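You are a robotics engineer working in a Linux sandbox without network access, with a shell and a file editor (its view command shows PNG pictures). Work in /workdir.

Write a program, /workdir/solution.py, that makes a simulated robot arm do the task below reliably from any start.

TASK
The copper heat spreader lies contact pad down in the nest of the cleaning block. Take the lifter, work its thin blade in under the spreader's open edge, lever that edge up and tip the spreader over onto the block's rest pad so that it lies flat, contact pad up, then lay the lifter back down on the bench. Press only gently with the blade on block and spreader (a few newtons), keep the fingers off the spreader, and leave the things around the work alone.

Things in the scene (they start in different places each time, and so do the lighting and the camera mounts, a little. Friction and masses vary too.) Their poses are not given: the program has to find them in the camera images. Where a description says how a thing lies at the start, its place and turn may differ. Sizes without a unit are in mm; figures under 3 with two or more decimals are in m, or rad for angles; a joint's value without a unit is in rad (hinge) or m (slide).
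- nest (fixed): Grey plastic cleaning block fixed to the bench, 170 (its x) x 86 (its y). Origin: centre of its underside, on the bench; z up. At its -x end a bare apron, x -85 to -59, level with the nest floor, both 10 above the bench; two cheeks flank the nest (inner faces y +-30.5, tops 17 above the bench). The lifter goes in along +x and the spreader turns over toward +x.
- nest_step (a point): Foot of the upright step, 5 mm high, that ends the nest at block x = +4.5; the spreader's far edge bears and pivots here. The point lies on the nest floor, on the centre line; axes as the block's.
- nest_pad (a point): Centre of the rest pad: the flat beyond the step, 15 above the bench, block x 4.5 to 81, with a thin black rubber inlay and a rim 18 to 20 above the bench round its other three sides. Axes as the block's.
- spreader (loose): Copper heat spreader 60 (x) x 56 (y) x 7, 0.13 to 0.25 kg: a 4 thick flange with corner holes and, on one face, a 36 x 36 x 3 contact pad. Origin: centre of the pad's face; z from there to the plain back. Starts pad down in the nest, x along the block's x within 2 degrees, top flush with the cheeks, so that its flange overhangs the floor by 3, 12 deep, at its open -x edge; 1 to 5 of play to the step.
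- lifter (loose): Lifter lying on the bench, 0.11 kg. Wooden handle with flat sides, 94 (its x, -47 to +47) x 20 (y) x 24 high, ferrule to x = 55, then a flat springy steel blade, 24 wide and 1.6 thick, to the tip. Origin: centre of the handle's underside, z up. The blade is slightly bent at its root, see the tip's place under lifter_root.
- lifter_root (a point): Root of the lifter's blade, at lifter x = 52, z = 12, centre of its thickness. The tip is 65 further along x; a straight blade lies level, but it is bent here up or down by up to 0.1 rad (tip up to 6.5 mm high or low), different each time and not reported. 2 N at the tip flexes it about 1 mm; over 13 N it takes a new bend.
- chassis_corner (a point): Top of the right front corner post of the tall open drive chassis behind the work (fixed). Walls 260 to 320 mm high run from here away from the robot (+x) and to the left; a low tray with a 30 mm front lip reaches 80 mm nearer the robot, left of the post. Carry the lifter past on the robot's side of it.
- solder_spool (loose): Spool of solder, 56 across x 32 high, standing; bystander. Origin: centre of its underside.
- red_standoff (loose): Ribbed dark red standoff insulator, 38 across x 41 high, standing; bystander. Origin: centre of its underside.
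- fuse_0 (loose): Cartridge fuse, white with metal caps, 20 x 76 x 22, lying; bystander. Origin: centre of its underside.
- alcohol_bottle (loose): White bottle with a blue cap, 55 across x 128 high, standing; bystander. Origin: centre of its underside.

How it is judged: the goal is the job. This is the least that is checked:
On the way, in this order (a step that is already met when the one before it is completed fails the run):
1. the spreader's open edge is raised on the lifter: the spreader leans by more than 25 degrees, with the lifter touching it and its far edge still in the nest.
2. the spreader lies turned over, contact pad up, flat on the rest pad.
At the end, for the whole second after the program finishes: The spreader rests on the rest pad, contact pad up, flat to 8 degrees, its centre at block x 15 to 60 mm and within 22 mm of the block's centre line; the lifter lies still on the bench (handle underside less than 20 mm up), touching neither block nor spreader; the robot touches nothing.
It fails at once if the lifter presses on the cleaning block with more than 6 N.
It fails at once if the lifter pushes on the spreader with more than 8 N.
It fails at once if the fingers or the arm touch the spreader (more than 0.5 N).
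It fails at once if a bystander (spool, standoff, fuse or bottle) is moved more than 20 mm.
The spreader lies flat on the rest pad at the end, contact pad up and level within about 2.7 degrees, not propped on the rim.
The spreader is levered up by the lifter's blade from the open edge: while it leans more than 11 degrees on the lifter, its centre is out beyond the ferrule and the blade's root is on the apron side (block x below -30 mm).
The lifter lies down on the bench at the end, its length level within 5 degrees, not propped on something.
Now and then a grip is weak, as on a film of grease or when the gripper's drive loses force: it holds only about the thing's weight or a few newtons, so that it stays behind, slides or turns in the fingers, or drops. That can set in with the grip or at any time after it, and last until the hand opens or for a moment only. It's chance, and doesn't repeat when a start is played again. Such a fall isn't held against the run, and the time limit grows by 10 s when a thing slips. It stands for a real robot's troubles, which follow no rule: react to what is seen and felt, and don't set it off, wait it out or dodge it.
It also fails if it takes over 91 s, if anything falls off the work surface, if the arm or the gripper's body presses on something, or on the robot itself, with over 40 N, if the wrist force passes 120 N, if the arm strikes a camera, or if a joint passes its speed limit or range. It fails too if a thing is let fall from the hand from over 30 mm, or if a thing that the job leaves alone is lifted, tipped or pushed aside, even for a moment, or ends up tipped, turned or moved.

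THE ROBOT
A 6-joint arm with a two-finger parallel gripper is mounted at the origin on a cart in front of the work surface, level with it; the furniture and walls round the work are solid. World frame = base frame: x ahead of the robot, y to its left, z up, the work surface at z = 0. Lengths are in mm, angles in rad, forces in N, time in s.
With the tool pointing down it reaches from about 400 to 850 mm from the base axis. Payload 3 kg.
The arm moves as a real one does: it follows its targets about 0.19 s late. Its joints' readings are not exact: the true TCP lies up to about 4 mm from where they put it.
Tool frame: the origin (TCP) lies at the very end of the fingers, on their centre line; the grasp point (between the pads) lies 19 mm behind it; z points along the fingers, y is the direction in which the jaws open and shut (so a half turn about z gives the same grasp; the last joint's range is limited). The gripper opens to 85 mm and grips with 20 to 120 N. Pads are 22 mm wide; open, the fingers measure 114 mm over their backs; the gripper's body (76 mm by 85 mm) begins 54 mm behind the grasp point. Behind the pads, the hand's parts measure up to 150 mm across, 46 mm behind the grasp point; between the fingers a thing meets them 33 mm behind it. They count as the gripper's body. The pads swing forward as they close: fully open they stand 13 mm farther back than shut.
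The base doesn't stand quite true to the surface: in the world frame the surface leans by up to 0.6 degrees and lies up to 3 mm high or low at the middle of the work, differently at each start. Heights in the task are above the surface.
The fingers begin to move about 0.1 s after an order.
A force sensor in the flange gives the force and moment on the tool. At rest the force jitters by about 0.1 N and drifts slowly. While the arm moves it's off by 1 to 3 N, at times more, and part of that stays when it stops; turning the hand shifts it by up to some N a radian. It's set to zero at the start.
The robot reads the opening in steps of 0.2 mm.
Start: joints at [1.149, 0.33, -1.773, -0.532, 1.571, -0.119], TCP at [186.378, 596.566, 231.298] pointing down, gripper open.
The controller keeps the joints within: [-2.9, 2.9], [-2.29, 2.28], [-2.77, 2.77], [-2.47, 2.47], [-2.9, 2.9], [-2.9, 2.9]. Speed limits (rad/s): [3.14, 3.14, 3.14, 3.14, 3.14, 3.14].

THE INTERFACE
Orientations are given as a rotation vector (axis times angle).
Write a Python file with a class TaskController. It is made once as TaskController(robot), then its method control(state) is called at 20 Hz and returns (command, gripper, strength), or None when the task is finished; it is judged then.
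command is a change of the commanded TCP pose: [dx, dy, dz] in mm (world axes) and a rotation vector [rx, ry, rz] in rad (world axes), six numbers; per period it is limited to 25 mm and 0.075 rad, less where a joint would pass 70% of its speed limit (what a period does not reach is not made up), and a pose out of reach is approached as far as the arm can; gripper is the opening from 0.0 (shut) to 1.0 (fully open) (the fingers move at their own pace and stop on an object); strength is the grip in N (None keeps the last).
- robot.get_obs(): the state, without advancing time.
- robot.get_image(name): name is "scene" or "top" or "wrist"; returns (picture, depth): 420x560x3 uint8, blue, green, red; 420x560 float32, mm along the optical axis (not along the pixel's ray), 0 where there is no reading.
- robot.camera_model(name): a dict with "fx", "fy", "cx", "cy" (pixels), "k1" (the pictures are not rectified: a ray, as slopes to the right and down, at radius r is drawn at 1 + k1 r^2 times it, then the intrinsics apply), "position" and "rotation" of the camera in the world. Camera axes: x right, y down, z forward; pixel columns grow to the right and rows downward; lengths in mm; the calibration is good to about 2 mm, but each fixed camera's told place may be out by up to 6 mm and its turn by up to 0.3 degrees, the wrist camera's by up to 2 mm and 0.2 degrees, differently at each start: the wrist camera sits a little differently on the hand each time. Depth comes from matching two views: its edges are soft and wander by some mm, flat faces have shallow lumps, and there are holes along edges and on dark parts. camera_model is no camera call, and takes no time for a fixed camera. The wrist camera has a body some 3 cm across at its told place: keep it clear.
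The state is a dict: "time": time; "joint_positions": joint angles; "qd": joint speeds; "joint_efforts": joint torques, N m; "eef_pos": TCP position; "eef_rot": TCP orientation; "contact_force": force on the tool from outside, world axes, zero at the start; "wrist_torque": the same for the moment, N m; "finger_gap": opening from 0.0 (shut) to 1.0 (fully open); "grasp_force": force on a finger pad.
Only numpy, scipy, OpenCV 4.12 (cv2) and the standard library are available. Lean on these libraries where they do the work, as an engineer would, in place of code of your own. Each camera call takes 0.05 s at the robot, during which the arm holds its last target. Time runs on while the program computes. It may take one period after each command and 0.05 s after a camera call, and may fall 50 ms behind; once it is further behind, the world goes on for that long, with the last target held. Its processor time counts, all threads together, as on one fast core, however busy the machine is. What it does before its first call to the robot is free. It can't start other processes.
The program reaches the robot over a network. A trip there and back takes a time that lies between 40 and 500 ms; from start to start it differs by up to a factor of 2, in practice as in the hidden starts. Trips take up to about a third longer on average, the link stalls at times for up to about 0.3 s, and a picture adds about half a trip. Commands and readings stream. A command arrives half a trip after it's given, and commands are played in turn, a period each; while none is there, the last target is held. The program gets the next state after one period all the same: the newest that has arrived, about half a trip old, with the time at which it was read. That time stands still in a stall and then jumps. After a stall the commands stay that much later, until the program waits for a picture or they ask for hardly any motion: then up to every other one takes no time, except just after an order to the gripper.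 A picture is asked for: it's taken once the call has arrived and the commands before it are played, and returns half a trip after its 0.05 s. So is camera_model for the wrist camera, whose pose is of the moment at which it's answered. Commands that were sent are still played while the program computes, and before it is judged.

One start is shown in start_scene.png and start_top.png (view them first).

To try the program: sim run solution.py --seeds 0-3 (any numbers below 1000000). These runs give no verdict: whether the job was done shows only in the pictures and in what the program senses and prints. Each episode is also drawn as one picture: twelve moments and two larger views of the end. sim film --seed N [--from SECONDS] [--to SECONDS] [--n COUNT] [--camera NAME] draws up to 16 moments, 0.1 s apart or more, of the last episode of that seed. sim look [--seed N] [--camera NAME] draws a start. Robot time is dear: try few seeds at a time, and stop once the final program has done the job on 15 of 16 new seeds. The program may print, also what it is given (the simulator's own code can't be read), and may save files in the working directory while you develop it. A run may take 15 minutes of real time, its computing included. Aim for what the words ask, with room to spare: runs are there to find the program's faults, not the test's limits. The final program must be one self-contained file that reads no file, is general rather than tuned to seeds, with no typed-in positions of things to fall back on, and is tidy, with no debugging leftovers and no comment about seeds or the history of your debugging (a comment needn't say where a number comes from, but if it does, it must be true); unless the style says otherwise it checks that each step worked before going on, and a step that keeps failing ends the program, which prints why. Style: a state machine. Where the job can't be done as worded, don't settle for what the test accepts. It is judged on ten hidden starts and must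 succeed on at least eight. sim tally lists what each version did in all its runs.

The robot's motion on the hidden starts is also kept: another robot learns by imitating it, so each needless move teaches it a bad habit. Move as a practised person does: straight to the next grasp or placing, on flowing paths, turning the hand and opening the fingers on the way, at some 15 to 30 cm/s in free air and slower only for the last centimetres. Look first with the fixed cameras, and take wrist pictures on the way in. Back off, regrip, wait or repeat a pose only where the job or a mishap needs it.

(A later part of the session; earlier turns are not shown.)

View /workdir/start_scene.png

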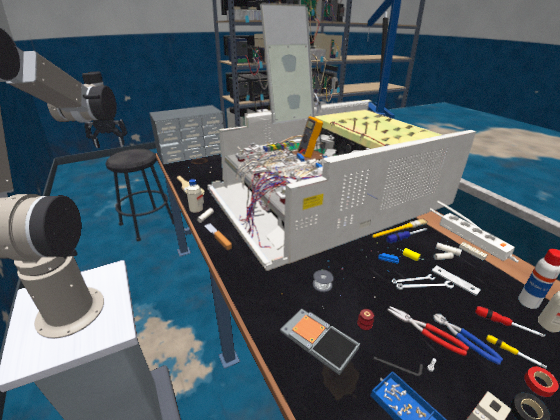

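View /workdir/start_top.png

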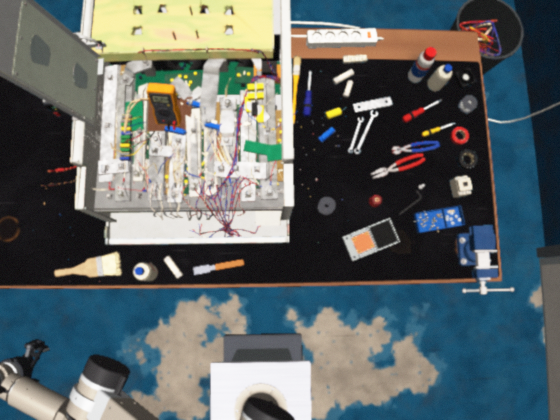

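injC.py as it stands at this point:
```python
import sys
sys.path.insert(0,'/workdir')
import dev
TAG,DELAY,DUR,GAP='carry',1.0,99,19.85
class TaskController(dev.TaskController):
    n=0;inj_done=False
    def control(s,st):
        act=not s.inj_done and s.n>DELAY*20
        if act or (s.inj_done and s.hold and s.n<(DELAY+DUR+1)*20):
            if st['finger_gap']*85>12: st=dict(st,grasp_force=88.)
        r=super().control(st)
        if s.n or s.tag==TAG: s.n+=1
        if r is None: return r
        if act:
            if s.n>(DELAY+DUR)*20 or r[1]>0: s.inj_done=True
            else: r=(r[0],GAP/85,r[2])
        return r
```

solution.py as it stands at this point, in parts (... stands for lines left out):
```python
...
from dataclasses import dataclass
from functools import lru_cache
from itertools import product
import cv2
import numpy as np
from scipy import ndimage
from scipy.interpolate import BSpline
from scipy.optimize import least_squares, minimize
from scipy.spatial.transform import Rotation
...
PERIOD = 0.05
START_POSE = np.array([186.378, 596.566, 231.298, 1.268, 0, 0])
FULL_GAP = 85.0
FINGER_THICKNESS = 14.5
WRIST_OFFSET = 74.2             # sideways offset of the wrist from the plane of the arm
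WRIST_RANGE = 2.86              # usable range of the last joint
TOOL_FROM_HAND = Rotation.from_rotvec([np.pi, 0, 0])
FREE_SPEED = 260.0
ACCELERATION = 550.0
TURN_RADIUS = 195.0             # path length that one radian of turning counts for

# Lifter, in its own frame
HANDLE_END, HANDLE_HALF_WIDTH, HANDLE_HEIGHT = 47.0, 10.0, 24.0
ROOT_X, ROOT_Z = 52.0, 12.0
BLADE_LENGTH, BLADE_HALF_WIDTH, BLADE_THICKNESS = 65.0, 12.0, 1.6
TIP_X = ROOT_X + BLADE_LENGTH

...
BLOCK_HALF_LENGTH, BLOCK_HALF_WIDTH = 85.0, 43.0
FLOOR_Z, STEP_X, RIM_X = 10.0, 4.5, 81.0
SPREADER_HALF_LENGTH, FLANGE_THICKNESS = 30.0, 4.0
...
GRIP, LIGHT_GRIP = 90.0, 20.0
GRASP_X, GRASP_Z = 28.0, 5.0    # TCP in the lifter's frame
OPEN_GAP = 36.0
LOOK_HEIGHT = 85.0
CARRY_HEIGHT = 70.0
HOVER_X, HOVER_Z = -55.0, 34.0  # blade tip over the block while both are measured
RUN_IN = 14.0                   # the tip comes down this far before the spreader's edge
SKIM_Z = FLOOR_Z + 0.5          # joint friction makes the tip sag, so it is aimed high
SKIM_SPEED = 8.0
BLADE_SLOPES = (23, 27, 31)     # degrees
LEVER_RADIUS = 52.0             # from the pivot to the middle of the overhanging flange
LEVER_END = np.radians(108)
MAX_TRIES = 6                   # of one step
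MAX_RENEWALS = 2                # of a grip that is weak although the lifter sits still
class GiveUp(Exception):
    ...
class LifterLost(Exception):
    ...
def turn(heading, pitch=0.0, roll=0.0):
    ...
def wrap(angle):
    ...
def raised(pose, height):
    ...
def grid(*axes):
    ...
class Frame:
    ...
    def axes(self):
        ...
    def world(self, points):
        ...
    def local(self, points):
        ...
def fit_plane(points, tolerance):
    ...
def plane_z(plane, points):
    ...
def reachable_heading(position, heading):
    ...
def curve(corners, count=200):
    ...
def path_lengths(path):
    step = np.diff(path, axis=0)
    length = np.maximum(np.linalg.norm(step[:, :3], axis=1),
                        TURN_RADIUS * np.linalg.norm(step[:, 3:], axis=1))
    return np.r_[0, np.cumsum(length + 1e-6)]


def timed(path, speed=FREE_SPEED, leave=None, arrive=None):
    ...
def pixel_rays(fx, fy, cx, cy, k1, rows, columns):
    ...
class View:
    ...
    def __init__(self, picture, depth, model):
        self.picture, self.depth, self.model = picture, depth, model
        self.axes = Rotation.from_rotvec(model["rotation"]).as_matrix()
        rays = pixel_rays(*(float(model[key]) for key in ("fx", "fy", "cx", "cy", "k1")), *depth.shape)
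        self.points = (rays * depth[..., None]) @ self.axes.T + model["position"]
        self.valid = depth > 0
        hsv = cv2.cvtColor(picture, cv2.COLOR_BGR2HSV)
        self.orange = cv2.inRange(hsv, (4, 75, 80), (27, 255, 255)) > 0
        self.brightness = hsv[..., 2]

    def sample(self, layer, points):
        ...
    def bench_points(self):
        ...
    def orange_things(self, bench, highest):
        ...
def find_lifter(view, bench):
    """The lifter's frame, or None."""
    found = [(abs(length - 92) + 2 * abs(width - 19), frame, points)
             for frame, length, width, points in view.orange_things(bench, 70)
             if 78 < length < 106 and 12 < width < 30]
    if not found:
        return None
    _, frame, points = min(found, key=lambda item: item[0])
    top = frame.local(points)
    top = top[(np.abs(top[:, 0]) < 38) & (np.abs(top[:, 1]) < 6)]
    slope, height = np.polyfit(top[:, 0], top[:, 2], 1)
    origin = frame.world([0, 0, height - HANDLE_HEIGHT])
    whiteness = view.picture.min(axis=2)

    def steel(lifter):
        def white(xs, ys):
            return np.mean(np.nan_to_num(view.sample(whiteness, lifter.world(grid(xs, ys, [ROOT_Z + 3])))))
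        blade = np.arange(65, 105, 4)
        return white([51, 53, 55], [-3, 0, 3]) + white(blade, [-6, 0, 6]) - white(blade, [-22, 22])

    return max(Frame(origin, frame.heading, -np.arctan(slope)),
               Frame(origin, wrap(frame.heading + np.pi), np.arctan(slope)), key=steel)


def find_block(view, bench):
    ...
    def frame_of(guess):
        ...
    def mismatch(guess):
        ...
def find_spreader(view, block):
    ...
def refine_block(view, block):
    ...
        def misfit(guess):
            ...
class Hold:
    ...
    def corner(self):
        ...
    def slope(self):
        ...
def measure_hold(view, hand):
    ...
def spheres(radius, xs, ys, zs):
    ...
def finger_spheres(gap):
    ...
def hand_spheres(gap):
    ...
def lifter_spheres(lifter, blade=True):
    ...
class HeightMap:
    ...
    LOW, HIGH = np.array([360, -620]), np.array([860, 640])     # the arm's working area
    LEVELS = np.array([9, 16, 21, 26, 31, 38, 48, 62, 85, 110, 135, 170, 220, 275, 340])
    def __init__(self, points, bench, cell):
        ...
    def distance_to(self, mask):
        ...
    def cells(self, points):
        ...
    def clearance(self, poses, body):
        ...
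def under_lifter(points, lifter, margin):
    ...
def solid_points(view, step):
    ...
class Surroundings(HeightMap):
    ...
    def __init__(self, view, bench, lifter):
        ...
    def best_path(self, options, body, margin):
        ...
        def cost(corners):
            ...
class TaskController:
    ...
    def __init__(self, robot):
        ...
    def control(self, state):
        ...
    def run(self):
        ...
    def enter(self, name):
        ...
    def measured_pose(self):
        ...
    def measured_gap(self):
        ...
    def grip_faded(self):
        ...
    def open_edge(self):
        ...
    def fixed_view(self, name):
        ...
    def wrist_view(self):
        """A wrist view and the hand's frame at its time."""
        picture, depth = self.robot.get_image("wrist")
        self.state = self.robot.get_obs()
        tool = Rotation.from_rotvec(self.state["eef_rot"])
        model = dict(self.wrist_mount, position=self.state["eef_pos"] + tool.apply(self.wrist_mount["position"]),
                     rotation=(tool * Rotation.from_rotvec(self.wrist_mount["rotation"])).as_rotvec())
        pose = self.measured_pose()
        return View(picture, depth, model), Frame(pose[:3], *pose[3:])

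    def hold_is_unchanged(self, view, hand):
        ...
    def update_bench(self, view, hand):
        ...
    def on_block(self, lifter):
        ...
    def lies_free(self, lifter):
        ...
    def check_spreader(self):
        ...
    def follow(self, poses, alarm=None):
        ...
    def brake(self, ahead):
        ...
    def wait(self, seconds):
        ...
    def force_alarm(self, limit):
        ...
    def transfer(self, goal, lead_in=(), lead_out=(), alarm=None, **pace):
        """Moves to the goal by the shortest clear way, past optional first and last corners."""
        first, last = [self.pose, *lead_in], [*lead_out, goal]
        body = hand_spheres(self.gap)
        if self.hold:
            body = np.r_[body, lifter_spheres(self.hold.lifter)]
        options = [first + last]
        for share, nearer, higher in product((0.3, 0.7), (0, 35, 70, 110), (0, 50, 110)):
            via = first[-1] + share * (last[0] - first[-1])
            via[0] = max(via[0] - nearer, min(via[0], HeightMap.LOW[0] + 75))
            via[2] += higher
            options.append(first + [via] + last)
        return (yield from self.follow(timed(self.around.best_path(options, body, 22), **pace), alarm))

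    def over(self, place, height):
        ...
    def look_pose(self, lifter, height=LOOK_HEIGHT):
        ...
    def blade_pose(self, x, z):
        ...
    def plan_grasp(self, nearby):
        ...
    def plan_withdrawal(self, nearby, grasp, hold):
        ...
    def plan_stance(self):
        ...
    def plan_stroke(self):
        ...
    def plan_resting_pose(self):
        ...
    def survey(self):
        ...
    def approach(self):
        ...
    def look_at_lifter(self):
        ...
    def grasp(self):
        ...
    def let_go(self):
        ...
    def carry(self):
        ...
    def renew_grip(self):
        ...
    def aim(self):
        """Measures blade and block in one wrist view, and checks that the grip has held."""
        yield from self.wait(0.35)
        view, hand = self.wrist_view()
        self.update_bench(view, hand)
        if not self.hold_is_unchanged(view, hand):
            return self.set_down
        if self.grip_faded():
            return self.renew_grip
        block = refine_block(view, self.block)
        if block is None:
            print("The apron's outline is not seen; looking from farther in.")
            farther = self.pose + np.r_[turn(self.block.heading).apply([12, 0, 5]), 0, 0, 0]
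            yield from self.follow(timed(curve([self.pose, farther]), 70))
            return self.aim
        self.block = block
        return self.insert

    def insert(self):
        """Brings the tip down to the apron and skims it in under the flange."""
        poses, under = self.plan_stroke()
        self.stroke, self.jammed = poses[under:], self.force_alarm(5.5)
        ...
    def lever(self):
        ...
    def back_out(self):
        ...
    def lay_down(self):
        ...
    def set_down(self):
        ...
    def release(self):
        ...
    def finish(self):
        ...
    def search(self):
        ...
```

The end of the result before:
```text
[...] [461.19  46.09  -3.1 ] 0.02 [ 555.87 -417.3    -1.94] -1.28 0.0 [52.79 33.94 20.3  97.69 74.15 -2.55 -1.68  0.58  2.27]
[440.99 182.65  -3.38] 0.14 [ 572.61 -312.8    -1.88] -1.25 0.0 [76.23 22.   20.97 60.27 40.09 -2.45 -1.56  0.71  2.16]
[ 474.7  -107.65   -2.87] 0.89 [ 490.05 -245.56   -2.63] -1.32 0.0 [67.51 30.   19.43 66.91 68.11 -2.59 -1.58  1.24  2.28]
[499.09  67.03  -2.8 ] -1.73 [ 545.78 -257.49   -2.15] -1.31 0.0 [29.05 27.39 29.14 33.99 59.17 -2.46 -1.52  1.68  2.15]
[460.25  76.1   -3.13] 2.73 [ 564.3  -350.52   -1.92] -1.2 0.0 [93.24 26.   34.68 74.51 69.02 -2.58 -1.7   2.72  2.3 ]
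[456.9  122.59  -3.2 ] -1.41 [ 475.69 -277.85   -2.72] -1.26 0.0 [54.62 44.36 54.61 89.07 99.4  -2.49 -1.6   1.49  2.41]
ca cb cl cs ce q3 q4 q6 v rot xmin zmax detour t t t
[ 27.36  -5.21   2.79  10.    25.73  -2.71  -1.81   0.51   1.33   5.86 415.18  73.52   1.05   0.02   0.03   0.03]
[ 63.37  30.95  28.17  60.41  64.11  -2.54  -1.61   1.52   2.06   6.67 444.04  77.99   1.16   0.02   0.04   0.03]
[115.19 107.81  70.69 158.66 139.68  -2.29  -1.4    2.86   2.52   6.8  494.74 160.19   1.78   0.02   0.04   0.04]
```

```bash
cd /workdir; python3 - <<'E'
s=open('solution.py').read()
def R(a,b):
    global s
    assert s.count(a)==1,(s.count(a),a)
    s=s.replace(a,b)
def B(a,b,new):
    global s
    i=s.index(a);j=s.index(b,i) if b else len(s);s=s[:i]+new+s[j:]
R("TURN_RADIUS = 195.0             # path length that one radian of turning counts for","TURN_RADIUS = 195.0             # path length that one radian of turning counts for\nTILT_RADIUS = 330.0             # the same for tilting, which swings the whole arm")
R('''    length = np.maximum(np.linalg.norm(step[:, :3], axis=1),
''','''    length = np.maximum(np.linalg.norm(step * [1, 1, 1, 0, TILT_RADIUS, TILT_RADIUS], axis=1),
''')
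B("        for share, nearer, higher in product","        return (yield from self.follow(timed(self.around",'''        nearest = HeightMap.LOW[0] + 75
        for shares, nearer, higher in product(([0.3], [0.7], [0.1, 0.8]), (0, 35, 70, 110), (0, 50, 110)):
            vias = first[-1] + np.outer(shares, last[0] - first[-1])
            vias[:, 0] = np.maximum(vias[:, 0] - nearer, np.minimum(vias[:, 0], nearest))
            vias[:, 2] += higher
            options.append(first + list(vias) + last)
''')
R('''        pose = self.measured_pose()
        return View(''','''        pose = self.measured_pose()
        return View(''')
R('''        self.block = block
        return self.insert
''','''        self.block = block
        offset = self.measured_pose() - self.pose
        offset[3] = wrap(offset[3])
        if np.linalg.norm(offset[:3]) > 2.5 and np.abs(self.state["qd"]).max() < 0.02:
            self.pose = self.pose + offset      # the controller has cut an earlier move short
        return self.insert
''')
open('solution.py','w').write(s)
E
sed -i 's/v>2.1/v>2.0/; s/range(150)/range(300)/' mc.py; python3 mc.py
```

```text
[466.61  76.47  -3.08] -3.06 [ 488.55 -367.42   -2.54] -1.32 0.0 [ 87.19  82.    28.87 128.59 126.29  -2.61  -1.7    2.86   2.01]
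[439.93  91.81  -3.31] -2.46 [ 472.06 -284.1    -2.75] -1.17 0.0 [102.62  97.18  62.94 103.16 100.55  -2.67  -1.78   2.48   2.03]
ca cb cl cs ce q3 q4 q6 v rot xmin zmax detour t t t
[ 19.43   8.4   12.    10.    25.73  -2.71  -1.81   0.51   0.85   3.8  411.23  73.56   1.05   0.02   0.04   0.04]
[ 69.23  33.15  31.68  59.68  63.81  -2.57  -1.62   1.51   1.39   6.67 442.14  77.67   1.16   0.03   0.05   0.05]
[122.09 107.79  81.92 161.52 142.51  -2.33  -1.4    2.86   2.03   6.88 497.3  115.45   1.63   0.03   0.06   0.05]
```

```bash
cd /workdir; sed -n '/^class TaskController/,$p' solution.py; awk 'length>120{print FILENAME": "FNR}' solution.py
```

```text
class TaskController:
    """State machine. Each state is a generator of target poses that returns the next state."""

    def __init__(self, robot):
        self.robot = robot
        self.state = None
        self.pose = START_POSE      # commanded
        self.gap = FULL_GAP         # commanded
        self.strength = GRIP
        self.hold = None            # set while the lifter is in the hand
        self.lost_at = None         # where the hand was when the lifter left it
        self.turned_over = False
        self.tries = {}
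        self.renewals = 0
        self.bench_points = []
        self.steps = self.run()

    def control(self, state):
        self.state = state
        target = next(self.steps, None)
        if target is None:
            return None
        rotation = turn(*target[3:]) * turn(*self.pose[3:]).inv()
        command = np.r_[target[:3] - self.pose[:3], rotation.as_rotvec()]
        self.pose = np.array(target)
        return command, self.gap / FULL_GAP, self.strength

    def run(self):
        step = self.survey
        try:
            while step:
                self.enter(step.__name__)
                try:
                    step = yield from step()
                except LifterLost:
                    step = self.search
        except GiveUp as reason:
            print(f"Stopped: {reason}")

    def enter(self, name):
        self.tries[name] = self.tries.get(name, 0) + 1
        if self.tries[name] > MAX_TRIES * (2 if name in ("approach", "look_at_lifter") else 1):
            raise GiveUp(f"the step '{name}' was needed too often")

    # ---- sensing

    def measured_pose(self):
        hand = Rotation.from_rotvec(self.state["eef_rot"]) * TOOL_FROM_HAND
        return np.r_[self.state["eef_pos"], hand.as_euler("ZYX")]

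    def measured_gap(self):
        return self.state["finger_gap"] * FULL_GAP

    def grip_faded(self):
        """True if the grip is too weak to go on. Once new grips have not helped, less will do."""
        return self.state["grasp_force"] < (0.65 * GRIP if self.renewals < MAX_RENEWALS else 5)

    def open_edge(self):
        """Block x of the spreader's open edge when it lies in the nest."""
        return min(self.spreader[0] - SPREADER_HALF_LENGTH, STEP_X - 2 * SPREADER_HALF_LENGTH)

    def fixed_view(self, name):
        return View(*self.robot.get_image(name), self.robot.camera_model(name))

    def wrist_view(self):
        """A wrist view and the hand's frame at its time."""
        picture, depth = self.robot.get_image("wrist")
        self.state = self.robot.get_obs()
        tool = Rotation.from_rotvec(self.state["eef_rot"])
        model = dict(self.wrist_mount, position=self.state["eef_pos"] + tool.apply(self.wrist_mount["position"]),
                     rotation=(tool * Rotation.from_rotvec(self.wrist_mount["rotation"])).as_rotvec())
        pose = self.measured_pose()
        return View(picture, depth, model), Frame(pose[:3], *pose[3:])

    def hold_is_unchanged(self, view, hand):
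        """Measures the lifter in the hand; False if it has slid or turned."""
        hold = measure_hold(view, hand)
        if (hold is None or abs(hold.lifter.pitch - self.hold.lifter.pitch) > 0.05
                or np.linalg.norm(hold.lifter.origin - self.hold.lifter.origin) > 6):
            print("The lifter has slipped in the fingers.")
            return False
        self.hold = hold
        return True

    def update_bench(self, view, hand):
        """Fits the bench's plane, in the arm's own coordinates, to all wrist views so far."""
        points = view.bench_points()
        points = points[np.linalg.norm(points - hand.origin, axis=1) < 200]
        if len(points) > 500:
            self.bench_points.append(points[::len(points) // 500])
            self.bench = self.around.bench = fit_plane(np.concatenate(self.bench_points), 1.5)

    def on_block(self, lifter):
        outline = lifter.world(grid(np.linspace(-HANDLE_END, TIP_X, 20), [-BLADE_HALF_WIDTH, BLADE_HALF_WIDTH], [0]))
        return np.any(np.all(np.abs(self.block.local(outline)[:, :2]) < [BLOCK_HALF_LENGTH + 3, BLOCK_HALF_WIDTH + 3], 1))

    def lies_free(self, lifter):
        """True if the lifter lies level on the bench, away from the block."""
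        return (not self.on_block(lifter) and abs(lifter.pitch) < 0.05
                and lifter.origin[2] - plane_z(self.bench, lifter.origin) < 5)

    def check_spreader(self):
        """Finds the spreader with the scene camera; True if it lies on the rest pad."""
        centre = find_spreader(self.fixed_view("scene"), self.scene_block)
        if centre is not None:
            self.spreader = centre
            self.turned_over = centre[0] > 15 and centre[2] < 27
        return self.turned_over

    # ---- moving

    def follow(self, poses, alarm=None):
        """Plays the poses; returns False if the alarm cut them short."""
        for index, pose in enumerate(poses):
            if self.hold and self.measured_gap() < HANDLE_HALF_WIDTH:
                self.lost_at = self.measured_pose()
                yield from self.brake(poses[index:])
                raise LifterLost
            if alarm and alarm():
                yield from self.brake(poses[index:])
                return False
            yield pose
        return True

    def brake(self, ahead):
        """Comes to a stop along the poses ahead; a slow move stops at once."""
        ahead = np.vstack([self.pose, *ahead])
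        if path_lengths(ahead[:2])[-1] > 3:
            for tick in np.cumsum(np.linspace(0.85, 0.1, 6)):
                yield np.array([np.interp(tick, np.arange(len(ahead)), column) for column in ahead.T])

    def wait(self, seconds):
        return (yield from self.follow([self.pose] * round(seconds / PERIOD)))

    def force_alarm(self, limit):
        start = self.state["contact_force"].copy()
        return lambda: np.linalg.norm(self.state["contact_force"] - start) > limit

    def transfer(self, goal, lead_in=(), lead_out=(), alarm=None, **pace):
        """Moves to the goal by the shortest clear way, past optional first and last corners."""
        first, last = [self.pose, *lead_in], [*lead_out, goal]
        body = hand_spheres(self.gap)
        if self.hold:
            body = np.r_[body, lifter_spheres(self.hold.lifter)]
        options = [first + last]
        nearest = HeightMap.LOW[0] + 75
        for shares, nearer, higher in product(([0.3], [0.7], [0.1, 0.8]), (0, 35, 70, 110), (0, 50, 110)):
            vias = first[-1] + np.outer(shares, last[0] - first[-1])
            vias[:, 0] = np.maximum(vias[:, 0] - nearer, np.minimum(vias[:, 0], nearest))
            vias[:, 2] += higher
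            options.append(first + list(vias) + last)
        return (yield from self.follow(timed(self.around.best_path(options, body, 22), **pace), alarm))

    def over(self, place, height):
        return np.r_[place[:2], plane_z(self.bench, place) + height]

    def look_pose(self, lifter, height=LOOK_HEIGHT):
        place = self.over(lifter.world([GRASP_X - 12, 0, 0]), height)
        return np.r_[place, reachable_heading(place, lifter.heading), 0, 0]

    def blade_pose(self, x, z):
        """Pose with the leading corner of the blade at block (x, z), set for levering.

        The blade's face slopes down along the block's x; the skew turns the lifter in that face.
        """
        hand = turn(self.block.heading, self.slope) * turn(self.skew, -self.hold.slope())
        corner = self.block.world([x, -BLADE_HALF_WIDTH, z])
        return np.r_[corner - hand.apply(self.hold.corner()), hand.as_euler("ZYX")]

    # ---- planning

    def plan_grasp(self, nearby):
        """Grasp pose, as near the blade as the things beside the handle allow, and its opening."""
        lifter = self.lifter
        heading = reachable_heading(lifter.world([GRASP_X, 0, 0]), lifter.heading)
        askew = abs(wrap(heading - lifter.heading))
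        options = grid(np.arange(GRASP_X, -1, -4), [0, -2, 2, -4, 4], [GRASP_Z])
        poses = np.c_[lifter.world(options), np.tile([heading, lifter.pitch, 0], (len(options), 1))]
        gap = OPEN_GAP + 30 * askew
        room = np.minimum(nearby.clearance(poses, finger_spheres(gap)), 3)
        best = np.argmax(room - 0.08 * (GRASP_X - options[:, 0]) - 0.2 * np.abs(options[:, 1]))
        return poses[best], gap, Hold(Frame(-options[best] * [1, 0, 1], 0.0))

    def plan_withdrawal(self, nearby, grasp, hold):
        """Shortest slide along the bench that brings the blade out from under anything."""
        directions = [-np.array([np.cos(grasp[3]), np.sin(grasp[3])])]
        if not self.on_block(self.lifter):
            directions.append(np.array([-1.0, 0]))
        lifter = lifter_spheres(hold.lifter)
        thin = lifter[:, 3] < HANDLE_HALF_WIDTH
        blade, rest = lifter[thin], np.r_[lifter[~thin], finger_spheres(2 * HANDLE_HALF_WIDTH)]
        found = []
        for direction in directions:
            slides = np.outer(np.arange(0, 84, 3), np.r_[direction, 0, 0, 0, 0])
            room = nearby.clearance(grasp + slides, rest)
            passable = np.logical_and.accumulate(room >= min(room[0] - 1, 2))
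            found += list(slides[passable & (nearby.clearance(grasp + slides, blade) > 6)][:1])
        return min(found, key=np.linalg.norm, default=np.zeros(6))

    def plan_stance(self):
        """Least skew and slope of the blade that keep hand and handle off the chassis."""
        handle = lifter_spheres(self.hold.lifter, blade=False)
        body = np.r_[hand_spheres(2 * HANDLE_HALF_WIDTH), handle[handle[:, 0] < 0]]
        body[body[:, 2] < 20, 2] += 8       # these need less room below them than beside them
        stances = np.radians(grid(np.arange(0, 51, 5), BLADE_SLOPES))
        run_in, rooms = self.open_edge() - RUN_IN, []
        for self.skew, self.slope in stances:
            poses = [self.blade_pose(x, z) for x, z in ((run_in, FLOOR_Z), (run_in, 60), (-30, 50))]
            rooms.append(self.around.clearance(poses, body).min())
        self.skew, self.slope = stances[np.argmax(np.minimum(rooms, 12) - stances @ [6, 20])]

    def plan_stroke(self):
        """Poses that take the tip in and round the pivot, and the index at which it is in.

        It is one stroke: at a stop the joints would stick, and the tip would dig into the floor
        as they broke free.
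        """
        edge = self.open_edge()
        angles = np.linspace(np.radians(12), LEVER_END, 12)
        xs = STEP_X - FLANGE_THICKNESS * np.sin(angles) - LEVER_RADIUS * np.cos(angles)
        zs = FLOOR_Z + LEVER_RADIUS * np.sin(angles)
        # The tip's upper corner bears on the flange; the path is that of its lower corner.
        arc = np.c_[xs, zs] - BLADE_THICKNESS * np.array([np.sin(self.slope), np.cos(self.slope)])
        corners = [(edge - RUN_IN, HOVER_Z - 6), (edge - RUN_IN, SKIM_Z + 6), (edge - RUN_IN + 1, SKIM_Z + 1),
                   (edge - 5, SKIM_Z), (edge, SKIM_Z), (edge + 3, SKIM_Z), (arc[0, 0], SKIM_Z + 1.2), *arc]
        path = curve([self.pose] + [self.blade_pose(*corner) for corner in corners], 400)
        height = path[:, 2] - self.blade_pose(edge, SKIM_Z)[2]
        going_down = np.arange(len(path)) < np.argmin(height)
        poses = timed(path, np.where(going_down, np.interp(height, [1.7, 14], [SKIM_SPEED, 70]),
                                     np.interp(height, [1.7, 10], [SKIM_SPEED, 42])))
        return poses, np.argmin(np.linalg.norm(poses - self.blade_pose(edge + 4, SKIM_Z), axis=1))

    def plan_resting_pose(self):
        """The nearest pose that lays the lifter on bare bench with room all round."""
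        lifter = self.hold.lifter
        spots = grid(np.arange(-200, 201, 12), np.arange(-120, 361, 12), [0], [-0.3, 0, 0.3], [0], [0])
        poses = np.r_[self.pose[:2], 0, self.block.heading, 0, 0] + spots
        poses = poses[(np.hypot(*poses[:, :2].T) > 450) & (np.hypot(*poses[:, :2].T) < 750)]
        poses[:, 2] = plane_z(self.bench, poses) - lifter.origin[2] + 1.2
        axis = lifter.world(grid(np.linspace(-HANDLE_END, TIP_X, 9), [0], [0]))
        under = axis @ turn(poses[:, 3]).as_matrix().transpose(0, 2, 1) + poses[:, None, :3]
        bare = self.around.bare[self.around.cells(under)].min(axis=1)
        cost = np.linalg.norm(poses[:, :2] - self.pose[:2], axis=1) + 60 * np.abs(poses[:, 3] - self.pose[3])
        cost += 25 * np.maximum(42 - bare, 0) + 2 * np.maximum(poses[:, 0] - self.block.origin[0], 0)
        short_list = np.argsort(cost)[:300]
        room = self.around.clearance(poses[short_list], hand_spheres(OPEN_GAP + 8))
        best = short_list[np.argmin(cost[short_list] + 25 * np.maximum(18 - room, 0))]
        if bare[best] < 22:
            raise GiveUp("there is no free place on the bench for the lifter")
        return poses[best]

    # ---- states

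    def survey(self):
        """Finds lifter, block, spreader and obstacles with the fixed cameras."""
        top = self.fixed_view("top")
        self.bench = fit_plane(top.bench_points(), 5)
        self.lifter, self.block = find_lifter(top, self.bench), find_block(top, self.bench)
        if self.lifter is None or self.block is None:
            print("The top camera does not show both lifter and block.")
            return self.survey
        self.around = Surroundings(top, self.bench, self.lifter)
        self.spreader = find_spreader(top, self.block)
        self.scene_block = Frame(self.block.origin, self.block.heading)
        seen = find_spreader(self.fixed_view("scene"), self.scene_block)
        if seen is None or self.spreader is None:
            print("The spreader is not seen on the block.")
            return self.survey
        self.spreader[2] = FLOOR_Z + 7
        self.scene_block.origin = self.block.world(seen - self.spreader)

        mount = self.robot.camera_model("wrist")
        self.state = self.robot.get_obs()
        to_tool = Rotation.from_rotvec(self.state["eef_rot"]).inv()
        self.wrist_mount = dict(mount, position=to_tool.apply(mount["position"] - self.state["eef_pos"]),
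                                rotation=(to_tool * Rotation.from_rotvec(mount["rotation"])).as_rotvec())
        self.aligned = False
        yield self.pose
        return self.approach

    def approach(self):
        self.gap = OPEN_GAP
        yield from self.transfer(self.look_pose(self.lifter))
        return self.look_at_lifter

    def look_at_lifter(self):
        """Measures the lifter with the wrist camera: to grasp it, or to check it at the end."""
        yield from self.wait(0.2)
        view, hand = self.wrist_view()
        self.update_bench(view, hand)
        lifter = find_lifter(view, self.bench)
        if lifter is None:
            return self.search
        if not self.aligned:
            shift = (lifter.origin - self.lifter.origin)[:2]
            self.around.shift = shift
            self.block.origin = self.over(self.block.origin[:2] + shift, 0)
            self.aligned = True
        self.lifter = lifter
        if self.turned_over and self.lies_free(lifter):
            return self.finish
        goal = self.look_pose(lifter)
        if np.linalg.norm(goal[:2] - self.pose[:2]) > 35 or abs(goal[3] - self.pose[3]) > 0.5:
            return self.approach
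        fingers = cv2.dilate((view.valid & (view.points[..., 2] > hand.origin[2] - 15)).astype(np.uint8), np.ones((11, 11)))
        points = view.points[solid_points(view, 12) & (fingers == 0)][::2]
        nearby = HeightMap(points[~under_lifter(points, lifter, 2.5)], self.bench, 1.5)
        self.grasp_pose, self.gap, self.planned_hold = self.plan_grasp(nearby)
        self.slide = self.plan_withdrawal(nearby, self.grasp_pose, self.planned_hold)
        return self.grasp

    def grasp(self):
        goal, on_its_side = self.grasp_pose, False
        path = curve([self.pose, raised(goal, 55), raised(goal, 25), goal])
        if (yield from self.follow(timed(path, 180, arrive=(45, 6)), self.force_alarm(15))):
            yield from self.wait(0.1)
            self.gap, self.strength = 0.0, GRIP
            firm = not (yield from self.follow([self.pose] * 30, lambda: self.state["grasp_force"] > 0.8 * GRIP))
            gap = self.measured_gap()
            on_its_side = firm and abs(gap - HANDLE_HEIGHT) < 3
            if 16 < gap < 21 and not self.grip_faded():
                self.hold = self.planned_hold
                return self.carry
            self.renewals += not firm
        print("The handle is not held properly; opening the fingers.")
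        yield from self.let_go()
        if on_its_side and self.lifter.origin[2] - plane_z(self.bench, self.lifter.origin) < -2:
            raise GiveUp("the lifter lies on its side, and its blade cannot be used on edge")
        return self.look_at_lifter

    def let_go(self):
        """Opens the fingers and rises to where the wrist camera sees the lifter."""
        self.hold, self.gap = None, OPEN_GAP
        yield from self.wait(0.35)
        above = np.r_[self.over(self.pose, LOOK_HEIGHT), self.pose[3], 0, 0]
        above[:2] -= 12 * np.array([np.cos(above[3]), np.sin(above[3])])
        yield from self.follow(timed(curve([self.pose, raised(self.pose, 45), above]), 200, leave=(70, 6)))

    def carry(self):
        """Frees and lifts the lifter, and brings its blade over the spreader's open edge."""
        free = self.pose + self.slide
        slide = np.linalg.norm(self.slide)
        lead_in = [raised(self.pose, 5), raised(free - self.slide / 8, 5), raised(free, 5)] if slide else []
        lead_in += [raised(free, 25), np.r_[self.over(free, CARRY_HEIGHT), free[3:]]]
        if self.turned_over:
            self.lead_in = lead_in
            return self.lay_down
        self.plan_stance()
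        hover_x = HOVER_X + GRASP_X + self.hold.lifter.origin[0]    # keeps the apron in view
        lead_out = [self.blade_pose(hover_x - 25, HOVER_Z + 22)]
        arrived = yield from self.transfer(self.blade_pose(hover_x, HOVER_Z), lead_in, lead_out, self.grip_faded,
                                           leave=(70, slide + 6), arrive=(50, 6))
        return self.aim if arrived else self.renew_grip

    def renew_grip(self):
        """Chooses how to put down a lifter whose grip has faded."""
        print("The grip has faded; putting the lifter down to grasp it again.")
        self.renewals += 1
        height = self.pose[2] - self.grasp_pose[2]
        if height < 15:
            yield from self.follow(timed(curve([self.pose, raised(self.pose, 0.5 - height)]), 45))
            return self.release
        yield from self.wait(0.15)
        self.lead_in = [raised(self.pose, 15)]
        return self.lay_down if self.hold_is_unchanged(*self.wrist_view()) else self.set_down

    def aim(self):
        """Measures blade and block in one wrist view, and checks that the grip has held."""
        yield from self.wait(0.35)
        view, hand = self.wrist_view()
        self.update_bench(view, hand)
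        if not self.hold_is_unchanged(view, hand):
            return self.set_down
        if self.grip_faded():
            return self.renew_grip
        block = refine_block(view, self.block)
        if block is None:
            print("The apron's outline is not seen; looking from farther in.")
            farther = self.pose + np.r_[turn(self.block.heading).apply([12, 0, 5]), 0, 0, 0]
            yield from self.follow(timed(curve([self.pose, farther]), 70))
            return self.aim
        self.block = block
        offset = self.measured_pose() - self.pose
        offset[3] = wrap(offset[3])
        if np.linalg.norm(offset[:3]) > 2.5 and np.abs(self.state["qd"]).max() < 0.02:
            self.pose = self.pose + offset      # the controller has cut an earlier move short
        return self.insert

    def insert(self):
        """Brings the tip down to the apron and skims it in under the flange."""
        poses, under = self.plan_stroke()
        self.stroke, self.jammed = poses[under:], self.force_alarm(5.5)
        if (yield from self.follow(poses[:under], lambda: self.jammed() or self.grip_faded())):
            return self.lever
        print("The grip has faded." if self.grip_faded() else "The blade meets resistance.")
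        self.renewals += self.grip_faded()
        return self.back_out

    def lever(self):
        """Carries the tip round the spreader's pivot at the step until the spreader tips over."""
        if (yield from self.follow(self.stroke, self.jammed)):
            yield from self.wait(0.1)
            seated = self.hold_is_unchanged(*self.wrist_view())
            if self.check_spreader():
                self.lead_in = []
                return self.lay_down if seated else self.set_down
        print("The spreader has not turned over.")
        return self.back_out

    def back_out(self):
        """Draws the blade clear of the spreader, to start again with a new grip."""
        height = self.block.local(Frame(self.pose[:3], *self.pose[3:]).world(self.hold.corner()))[2]
        out = self.blade_pose(self.open_edge() - RUN_IN, height + 3)
        yield from self.follow(timed(curve([self.pose, out, out, raised(out, 30)]), 70))
        self.check_spreader()
        return self.set_down

    def lay_down(self):
        """Lays the lifter on the nearest free part of the bench."""
        rest = self.plan_resting_pose()
        above = np.r_[self.over(rest, CARRY_HEIGHT), rest[3:]]
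        yield from self.transfer(rest, self.lead_in, [above, raised(rest, 25)], arrive=(35, 6))
        return self.release

    def set_down(self):
        """Lowers a lifter that may hang askew; in a light grip the bench turns it level."""
        self.hold = self.planned_hold
        rest = self.plan_resting_pose()
        yield from self.transfer(raised(rest, 95), [raised(self.pose, max(10, rest[2] + 125 - self.pose[2]))])
        self.strength = LIGHT_GRIP
        yield from self.follow(timed(curve([self.pose, rest]), 70, arrive=(30, 10)), self.force_alarm(25))
        return self.release

    def release(self):
        yield from self.wait(0.15)
        yield from self.let_go()
        return self.look_at_lifter

    def finish(self):
        if self.spreader[0] + SPREADER_HALF_LENGTH > RIM_X or abs(self.spreader[1]) > 10:
            raise GiveUp("the spreader is turned over but may be propped on the rim")
        print("Done: the spreader lies turned over on the rest pad and the lifter on the bench.")
        yield self.pose

    def search(self):
        """Looks for a lost lifter: from above where it went, then with the top camera."""
        print("The lifter is lost; looking for it.")
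        self.hold, self.gap = None, OPEN_GAP
        place = self.measured_pose() if self.lost_at is None else self.lost_at
        self.lost_at = None
        above = np.r_[self.over(place[:3] + turn(place[3]).apply([-30, 0, 0]), 150), self.pose[3], 0, 0]
        above[0] = np.clip(above[0], HeightMap.LOW[0] + 75, max(self.pose[0], HeightMap.LOW[0] + 75))
        yield from self.transfer(above, [raised(self.pose, 40)])
        yield from self.wait(0.2)
        self.check_spreader()
        lifter = find_lifter(self.wrist_view()[0], self.bench)
        if lifter is None:
            yield from self.transfer(START_POSE)
            lifter = find_lifter(self.fixed_view("top"), self.bench)
            if lifter is None:
                raise GiveUp("the lifter cannot be found")
            lifter.origin[:2] += self.around.shift
        self.lifter = lifter
        return self.approach
solution.py: 551
solution.py: 761
```

```bash
cd /workdir; cat > mg.py <<'E'
import pickle,glob,numpy as np
from solution import *
np.set_printoptions(precision=1,suppress=True,linewidth=200,sign=' ')
for f in sorted(glob.glob('data/r*.pkl')):
    log,pics,block=pickle.load(open(f,'rb'))
    v=View(*pics[0][2:5]);b=fit_plane(v.bench_points(),5);L=find_lifter(v,b)
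    o=[(round(l),round(w),len(p)) for fr,l,w,p in v.orange_things(b,70)]
    wh=v.picture.min(2)
    def steel(l):
        w=lambda xs,ys:np.mean(np.nan_to_num(v.sample(wh,l.world(grid(xs,ys,[15])))));bl=np.arange(65,105,4)
        return w([51,53,55],[-3,0,3])+w(bl,[-6,0,6])-w(bl,[-22,22])
    hsv=cv2.cvtColor(v.picture,cv2.COLOR_BGR2HSV);c=[v.sample(hsv[...,k],L.world(grid(np.arange(-35,35,5),[0],[24]))).mean() for k in range(3)]
    s=View(*pics[1][2:5]);Ls=find_lifter(s,fit_plane(s.bench_points(),5))
    print(f[6:-4],L.origin[:2],'%.1f'%L.heading,o,round(steel(L)),round(steel(Frame(L.origin,L.heading+np.pi))),np.array(c),'bench V',np.median(v.brightness[v.brightness<90]),'scene',None if Ls is None else ((Ls.origin-L.origin)[:2],round(wrap(Ls.heading-L.heading),2)))
E
python3 mg.py
```

```text
3805_331 [ 455.1   10.5] -1.8 [(63, 57, 332), (115, 63, 384), (93, 23, 198)] 434 32 [  13.1  159.6  232.1] bench V 29.0 scene None
3805_354 [ 469.1   23.6] 2.4 [(61, 58, 312), (93, 21, 173), (109, 66, 290)] 407 2 [  12.2  161.   193.3] bench V 25.0 scene None
3886_450 [ 456.  109.] 1.3 [(67, 63, 322), (105, 65, 384), (93, 23, 206)] 431 19 [  13.2  170.3  206.5] bench V 24.0 scene (array([-1.1,  1.4]), np.float64(0.02))
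3942_387 [ 465.    30.1] -0.7 [(65, 61, 346), (94, 23, 204), (108, 62, 378)] 330 24 [  13.9  168.3  226.8] bench V 27.0 scene None
3965_366 [467.8 -74.2] 2.6 [(89, 23, 192), (117, 64, 374), (67, 63, 364)] 432 -28 [  14.7  168.4  229. ] bench V 25.0 scene None
3966_410 [ 458.4   15.5] 1.2 [(64, 59, 321), (105, 60, 360), (93, 23, 196)] 432 19 [  13.   167.5  207.1] bench V 23.0 scene (array([-0. , -3.6]), np.float64(0.02))
3977_713 [ 468.7   70. ] -0.6 [(60, 56, 322), (93, 24, 206), (113, 64, 405)] 261 40 [  12.9  154.9  184.1] bench V 34.0 scene None
3997_397 [499.7 -20. ] 1.8 [(61, 57, 318), (93, 24, 204), (115, 64, 318)] 428 -57 [  13.   163.7  215.2] bench V 24.0 scene None
4002_523 [ 470.2  194.4] -3.0 [(92, 25, 207), (66, 60, 311), (112, 65, 315), (49, 28, 82)] 365 28 [  14.   164.   204.1] bench V 24.0 scene None
4013_333 [ 476.1   22.6] 1.2 [(63, 59, 348), (94, 24, 210), (110, 66, 388)] 415 27 [  12.1  167.8  226.4] bench V 37.0 scene (array([ 6.9,  0.4]), np.float64(0.01))
4024_676 [ 460.1  187.7] 0.2 [(62, 58, 323), (92, 24, 211), (108, 64, 375)] 276 63 [  13.1  151.5  225.1] bench V 33.0 scene None
4061_470 [ 453.6   36.2] 1.2 [(64, 59, 335), (114, 64, 329), (93, 23, 204)] 378 21 [  13.3  156.6  197.7] bench V 30.0 scene None
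4083_561 [ 485.3  189.1] -1.8 [(64, 63, 337), (93, 24, 195), (109, 61, 335)] 410 20 [  14.6  164.6  228.5] bench V 26.0 scene (array([-7. ,  4.7]), np.float64(-0.04))
4089_570 [442.8 -51. ] 2.0 [(114, 61, 377), (60, 56, 343), (90, 22, 177)] 370 30 [  11.7  160.5  198.8] bench V 29.0 scene None
4117_313 [ 498.7   24.1] -1.3 [(61, 57, 317), (94, 23, 198), (101, 64, 374)] 279 18 [  12.9  170.7  210.2] bench V 24.0 scene None
4153_527 [ 457.6  196.5] -0.3 [(62, 58, 306), (92, 23, 205), (103, 62, 369)] 284 38 [  14.8  161.1  227.5] bench V 24.0 scene None
4184_600 [469.6 -80.4] 0.7 [(62, 56, 319), (92, 24, 197), (115, 64, 391)] 287 39 [  14.   151.4  222.4] bench V 32.0 scene (array([  4.2,  12.6]), np.float64(-0.04))
4185_399 [ 459.2    6.7] 0.9 [(62, 56, 323), (92, 22, 196), (114, 60, 421)] 343 14 [  13.   169.4  192.3] bench V 24.0 scene (array([ 0.8,  5.3]), np.float64(0.0))
4219_488 [ 472.5   87.5] 0.7 [(63, 59, 350), (94, 24, 206), (111, 61, 351)] 255 41 [  14.   149.7  223.6] bench V 36.0 scene None
4247_226 [ 491.8   20.6] 1.4 [(62, 57, 323), (53, 25, 89), (93, 22, 179), (111, 63, 384)] 350 21 [  13.6  164.1  223.2] bench V 25.0 scene (array([ 5. ,  3.6]), np.float64(-0.02))
4304_504 [ 487.3   59.2] -1.0 [(95, 24, 210), (61, 57, 341), (116, 64, 370)] 279 46 [  13.1  148.   220.6] bench V 35.0 scene None
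4319_192 [ 495.4 -145.6] 1.7 [(62, 57, 327), (92, 24, 194), (111, 62, 391)] 389 15 [  15.   168.7  211.8] bench V 23.0 scene (array([ 2.6, -0.8]), np.float64(-0.04))
4358_570 [ 432.6   23.8] 1.6 [(62, 57, 341), (112, 60, 358), (94, 19, 195)] 394 20 [  14.2  166.1  231.8] bench V 24.0 scene (array([ 7.3,  2.1]), np.float64(-0.02))
4367_375 [ 469.4   80.4] -0.5 [(64, 61, 357), (95, 23, 212), (57, 23, 112), (105, 63, 391)] 241 27 [  14.5  173.6  227.1] bench V 27.0 scene None
```

```bash
cd /workdir; cat > mg2.py <<'E'
import pickle,glob,numpy as np
from solution import *
np.set_printoptions(precision=1,suppress=True,linewidth=200,sign=' ')
rows=[]
for f in sorted(glob.glob('data/r*.pkl')):
    log,pics,block=pickle.load(open(f,'rb'))
    for p in pics:
        if p[0]!='wrist': continue
        v=View(*p[2:5]);hsv=cv2.cvtColor(p[2],cv2.COLOR_BGR2HSV);bp=v.valid&(np.abs(v.points[...,2]-2)<6)&(v.points[...,0]>420)&(v.points[...,0]<520)
        if p[1] in('aim','lever'): px=hsv[300:380,300:325].reshape(-1,3);l=w=0
        else:
            b=fit_plane(v.bench_points(),1.5);L=find_lifter(v,b);P=L.world(grid(np.arange(-35,35,2),[-5,0,5],[24]));px=np.stack([v.sample(hsv[...,k],P) for k in range(3)],-1)
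            l,w=min(((l,w) for _,l,w,_ in v.orange_things(b,70)),key=lambda x:abs(x[0]-92)+abs(x[1]-20))
        rows.append([np.percentile(px[:,0],95),np.percentile(px[:,1],5),np.percentile(px[:,2],5),np.percentile(v.brightness[bp],50),l or np.nan,w or np.nan])
r=np.array(rows);print(len(r));print(np.nanpercentile(r,[0,5,50,95,100],axis=0))
E
python3 mg2.py
```

```text
Traceback (most recent call last):
  File "/workdir/mg2.py", line 12, in <module>
    b=fit_plane(v.bench_points(),1.5);L=find_lifter(v,b);P=L.world(grid(np.arange(-35,35,2),[-5,0,5],[24]));px=np.stack([v.sample(hsv[...,k],P) for k in range(3)],-1)
                                                           ^^^^^^^
AttributeError: 'NoneType' object has no attribute 'world'
```

```bash
cd /workdir; sed -i "s/L=find_lifter(v,b);P=/L=find_lifter(v,b)\n            if L is None: print(f,p[1],b,[(round(l),round(w)) for _,l,w,_ in v.orange_things(b,70)]);cv2.imwrite('o1.png',p[2]);continue\n            P=/" mg2.py; python3 mg2.py
```

```text
data/r3977_713.pkl renew_grip [ 0.  -0.   0.5] [(56, 8)]
data/r3977_713.pkl renew_grip [ 0.  -0.   0.2] [(56, 7)]
data/r3977_713.pkl renew_grip [ 0.  -0.   0.7] [(56, 7), (23, 3)]
data/r3977_713.pkl renew_grip [ 0.  -0.   0.7] [(11, 5), (19, 5), (43, 7)]
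100
[[  13.   124.2  169.5   28.    88.    19.9]
 [  13.9  126.1  181.8   29.9   88.3   20.1]
 [  15.   156.   219.6   35.5   94.    20.5]
 [  23.7  168.   254.    51.1   95.4   24.1]
 [  25.4  174.9  254.7   56.    96.4   25.4]]
```

```bash
cd /workdir; python3 - <<'E'
s=open('solution.py').read()
def R(a,b):
    global s
    assert s.count(a)==1,(s.count(a),a)
    s=s.replace(a,b)
R('''        self.orange = cv2.inRange(hsv, (4, 75, 80), (27, 255, 255)) > 0
''','''        overexposed = cv2.inRange(hsv, (4, 75, 250), (31, 255, 255))     # orange then looks yellow
        self.orange = (cv2.inRange(hsv, (4, 75, 80), (27, 255, 255)) | overexposed) > 0
''')
R("abs(length - 92) + 2 * abs(width - 19)","abs(length - 93) + 2 * abs(width - 22)")
R("FREE_SPEED = 260.0","NEAREST_X = 435.0               # detours keep the hand this far ahead of the base\nFREE_SPEED = 260.0")
R("        nearest = HeightMap.LOW[0] + 75\n","")
R("np.minimum(vias[:, 0], nearest)","np.minimum(vias[:, 0], NEAREST_X)")
R("np.clip(above[0], HeightMap.LOW[0] + 75, max(self.pose[0], HeightMap.LOW[0] + 75))","max(min(above[0], self.pose[0]), NEAREST_X)")
R("            directions.append(np.array([-1.0, 0]))","            directions.append(np.array([-1.0, 0]))      # toward the robot")
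R('''        self.hold = None            # set while the lifter is in the hand
        self.lost_at = None         # where the hand was when the lifter left it
        self.turned_over = False
        self.tries = {}
        self.renewals = 0
        self.bench_points = []
''','''        self.tries = {}
        self.renewals = 0

        # What has been seen
        self.wrist_mount = None     # the wrist camera's model in the tool frame
        self.bench, self.bench_points, self.around = None, [], None
        self.lifter = self.block = None
        self.scene_block = None     # the block as the scene camera places it
        self.aligned = False        # top view shifted into the arm's own coordinates
        self.spreader = None        # centre, in the block's frame
        self.turned_over = False
        self.hold = None            # set while the lifter is in the hand
        self.lost_at = None         # where the hand was when the lifter left it

        # What one state plans for the next
        self.grasp_pose = self.planned_hold = self.slide = None
        self.skew = self.slope = self.stroke = self.jammed = None
        self.lead_in = []

''')
R("        self.aligned = False\n        yield self.pose\n","        yield self.pose\n")
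R("        self.scene_block = Frame(self.block.origin, self.block.heading)\n        seen = find_spreader(self.fixed_view(\"scene\"), self.scene_block)","        seen = find_spreader(self.fixed_view(\"scene\"), self.block)")
R("self.scene_block.origin = self.block.world(seen - self.spreader)","self.scene_block = Frame(self.block.world(seen - self.spreader), self.block.heading)")
R('''        return np.any(np.all(np.abs(self.block.local(outline)[:, :2]) < [BLOCK_HALF_LENGTH + 3, BLOCK_HALF_WIDTH + 3], 1))''','''        x, y, _ = np.abs(self.block.local(outline)).T
        return np.any((x < BLOCK_HALF_LENGTH + 3) & (y < BLOCK_HALF_WIDTH + 3))''')
R('''        fingers = cv2.dilate((view.valid & (view.points[..., 2] > hand.origin[2] - 15)).astype(np.uint8), np.ones((11, 11)))
        points = view.points[solid_points(view, 12) & (fingers == 0)][::2]''','''        fingers = ndimage.maximum_filter(view.valid & (view.points[..., 2] > hand.origin[2] - 15), 11)
        points = view.points[solid_points(view, 12) & ~fingers][::2]''')
R('''    def look_pose(self, lifter, height=LOOK_HEIGHT):
        place = self.over(lifter.world([GRASP_X - 12, 0, 0]), height)''','''    def look_pose(self, lifter):
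        place = self.over(lifter.world([GRASP_X - 12, 0, 0]), LOOK_HEIGHT)''')
a=s.index("    def let_go(self):");b=s.index("    def carry(self):");blk=s[a:b];s=s[:a]+s[b:]
R("    def over(self, place",blk+"    def over(self, place")
R("    def approach(self):\n",'    def approach(self):\n        """Goes to look at the lifter from above, turning the hand on the way."""\n')
R("    def grasp(self):\n",'    def grasp(self):\n        """Closes on the handle, and checks its width and the force on the pads."""\n')
R("    def release(self):\n",'    def release(self):\n        """Lets go of the lifter once the arm has come to rest."""\n')
R("    def finish(self):\n",'    def finish(self):\n        """Checks that the spreader lies clear of the rim."""\n')
R('''        pressed''' if '        pressed' in s else "        found = []\n","        found = []\n")
open('solution.py','w').write(s)
s=open('inj.tpl').read()
s+='''    def grip_faded(s): return False if s.n and (not s.inj_done) else super().grip_faded()
'''
s=s.replace("if act or (s.inj_done and s.hold and s.n<(DELAY+DUR+1)*20):","if False:")
open('inj.tpl','w').write(s)
E
awk 'length>120{print FILENAME": "FNR}' solution.py
mk(){ sed "s/__ARGS__/$2/" inj.tpl > inj$1.py; }
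mk C "'carry',0.9,99,19.97"; mk E "'insert',1.5,0.4,23"
sim run injC.py --seeds 44 > injC.txt & sim run injE.py --seeds 45 > injE.txt; wait; cat injC.txt injE.txt | cut -c1-200
```

```text
seed 44: ran (25.5 s, 0.48 s of it while the program computed)
  peaks (forces smoothed over 0.04 s; joint_speed as a share of its limit): {'wrist_N': 9.6, 'joint_speed': 0.4}
  printed:
    0.0 survey [186.38 596.57 231.3    1.27] 
    1.0 approach [186.38 596.57 231.3    1.27] 
    3.8 look_at_lifter [467.9   87.08  80.6    1.87] 
    4.6 grasp [467.9   87.08  80.6    1.87] hold [-28.  -0.  -5.] slide [ 0. -0.] shift [-1.63 -2.07] lifter [471.    69.72   1.12] 1.85
    6.4 carry [463.16  96.69   5.61   1.85] 
    9.6 aim [ 442.23 -184.39   69.75   -1.17] 
    The lifter has slipped in the fingers.
    10.3 set_down [ 442.23 -184.39   69.75   -1.17] 
    13.6 release [482.23 -88.39   7.87  -1.17] 
    15.1 look_at_lifter [477.52 -77.36  86.67  -1.17] 
    15.6 search [477.52 -77.36  86.67  -1.17] 
    The lifter is lost; looking for it.
    17.4 approach [466.39 -50.01 151.68  -1.17] 
    20.2 look_at_lifter [428.76  23.4   85.69   1.66] 
    20.8 grasp [428.76  23.4   85.69   1.66] hold [-28.  -0.  -5.] slide [ 0. -0.] shift [-1.63 -2.07] lifter [426.53   9.2   -3.29] 1.66
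    The handle is not held properly; opening the fingers.
    Stopped: the lifter lies on its side, and its blade cannot be used on edge
    log 4189_335
seed 44 drawn, picture: /workdir/pics/film_39_44.png
1 run
seed 45: ran (37.37 s, 0.5 s of it while the program computed)
  peaks (forces smoothed over 0.04 s; joint_speed as a share of its limit): {'wrist_N': 13.97, 'joint_speed': 0.48}
  printed:
    0.0 survey [186.38 596.57 231.3    1.27] 
    1.0 approach [186.38 596.57 231.3    1.27] 
    4.0 look_at_lifter [441.69  70.27  87.13  -1.88] 
    4.5 grasp [441.69  70.27  87.13  -1.88] hold [-28.  -0.  -5.] slide [0. 0.] shift [-3.81  2.86] lifter [442.68  88.38   5.33] -1.87
    6.3 carry [434.39  61.66  10.43  -1.87] 
    8.7 aim [ 465.12 -283.82   70.65   -1.25] 
    9.4 insert [ 465.12 -283.82   70.65   -1.25] stance [ 0. 23.] hold [-29.27   0.28  -5.49] 0.006 bend -0.083 block [ 509.49 -417.18    5.67] moved [ 0.53 -1.09 -1.92] 0.0 [-27.98   0.41  17.  ]
    The grip has faded.
    11.3 back_out [ 463.38 -278.94   47.42   -1.25] 
    12.2 search [ 460.59 -270.53   79.25   -1.25] 
    The lifter is lost; looking for it.
    14.4 approach [ 454.4  -250.01  155.24   -1.25] 
    15.3 look_at_lifter [ 458.87 -268.04   90.19   -1.24] 
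    15.9 grasp [ 458.87 -268.04   90.19   -1.24] hold [-28.  -0.  -5.] slide [-11.71  34.04] shift [-3.81  2.86] lifter [ 453.14 -253.06    8.24] -1.24
    17.6 carry [ 462.32 -279.76   11.71   -1.24] 
    18.1 renew_grip [ 456.62 -263.2    16.7    -1.24] 
    The grip has faded; putting the lifter down to grasp it again.
    18.5 release [ 456.62 -263.2    12.21   -1.24] 
    19.9 look_at_lifter [ 452.72 -251.85   90.33   -1.24] 
    20.5 grasp [ 452.72 -251.85   90.33   -1.24] hold [-28.  -0.  -5.] slide [-8.7  25.56] shift [-3.81  2.86] lifter [ 451.5  -245.89    6.44] -1.24
    22.2 carry [ 460.51 -272.35   11.75   -1.24] 
    24.1 aim [ 465.65 -284.91   68.74   -1.25] 
    24.8 insert [ 465.65 -284.91   68.74   -1.25] stance [ 0. 23.] hold [-27.74   0.29  -6.43] 0.009 bend -0.084 block [ 509.7  -417.18    5.55] moved [ 0.2   0.01 -0.11] 0.2 [-27.79   0.53  17.21]
    27.9 lever [ 465.72 -286.79   48.98   -1.25] 
    31.6 lay_down [ 488.03 -353.38   96.29   -1.25] [27.3  -0.06 19.97]
    33.8 release [ 504.03 -221.38   13.03   -0.95] 
    35.3 look_at_lifter [ 497.02 -211.64   90.14   -0.95] 
    35.8 finish [ 497.02 -211.64   90.14   -0.95] 
    Done: the spreader lies turned over on the rest pad and the lifter on the bench.
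    log 4188_484
seed 45 drawn, picture: /workdir/pics/film_38_45.png
1 run
```

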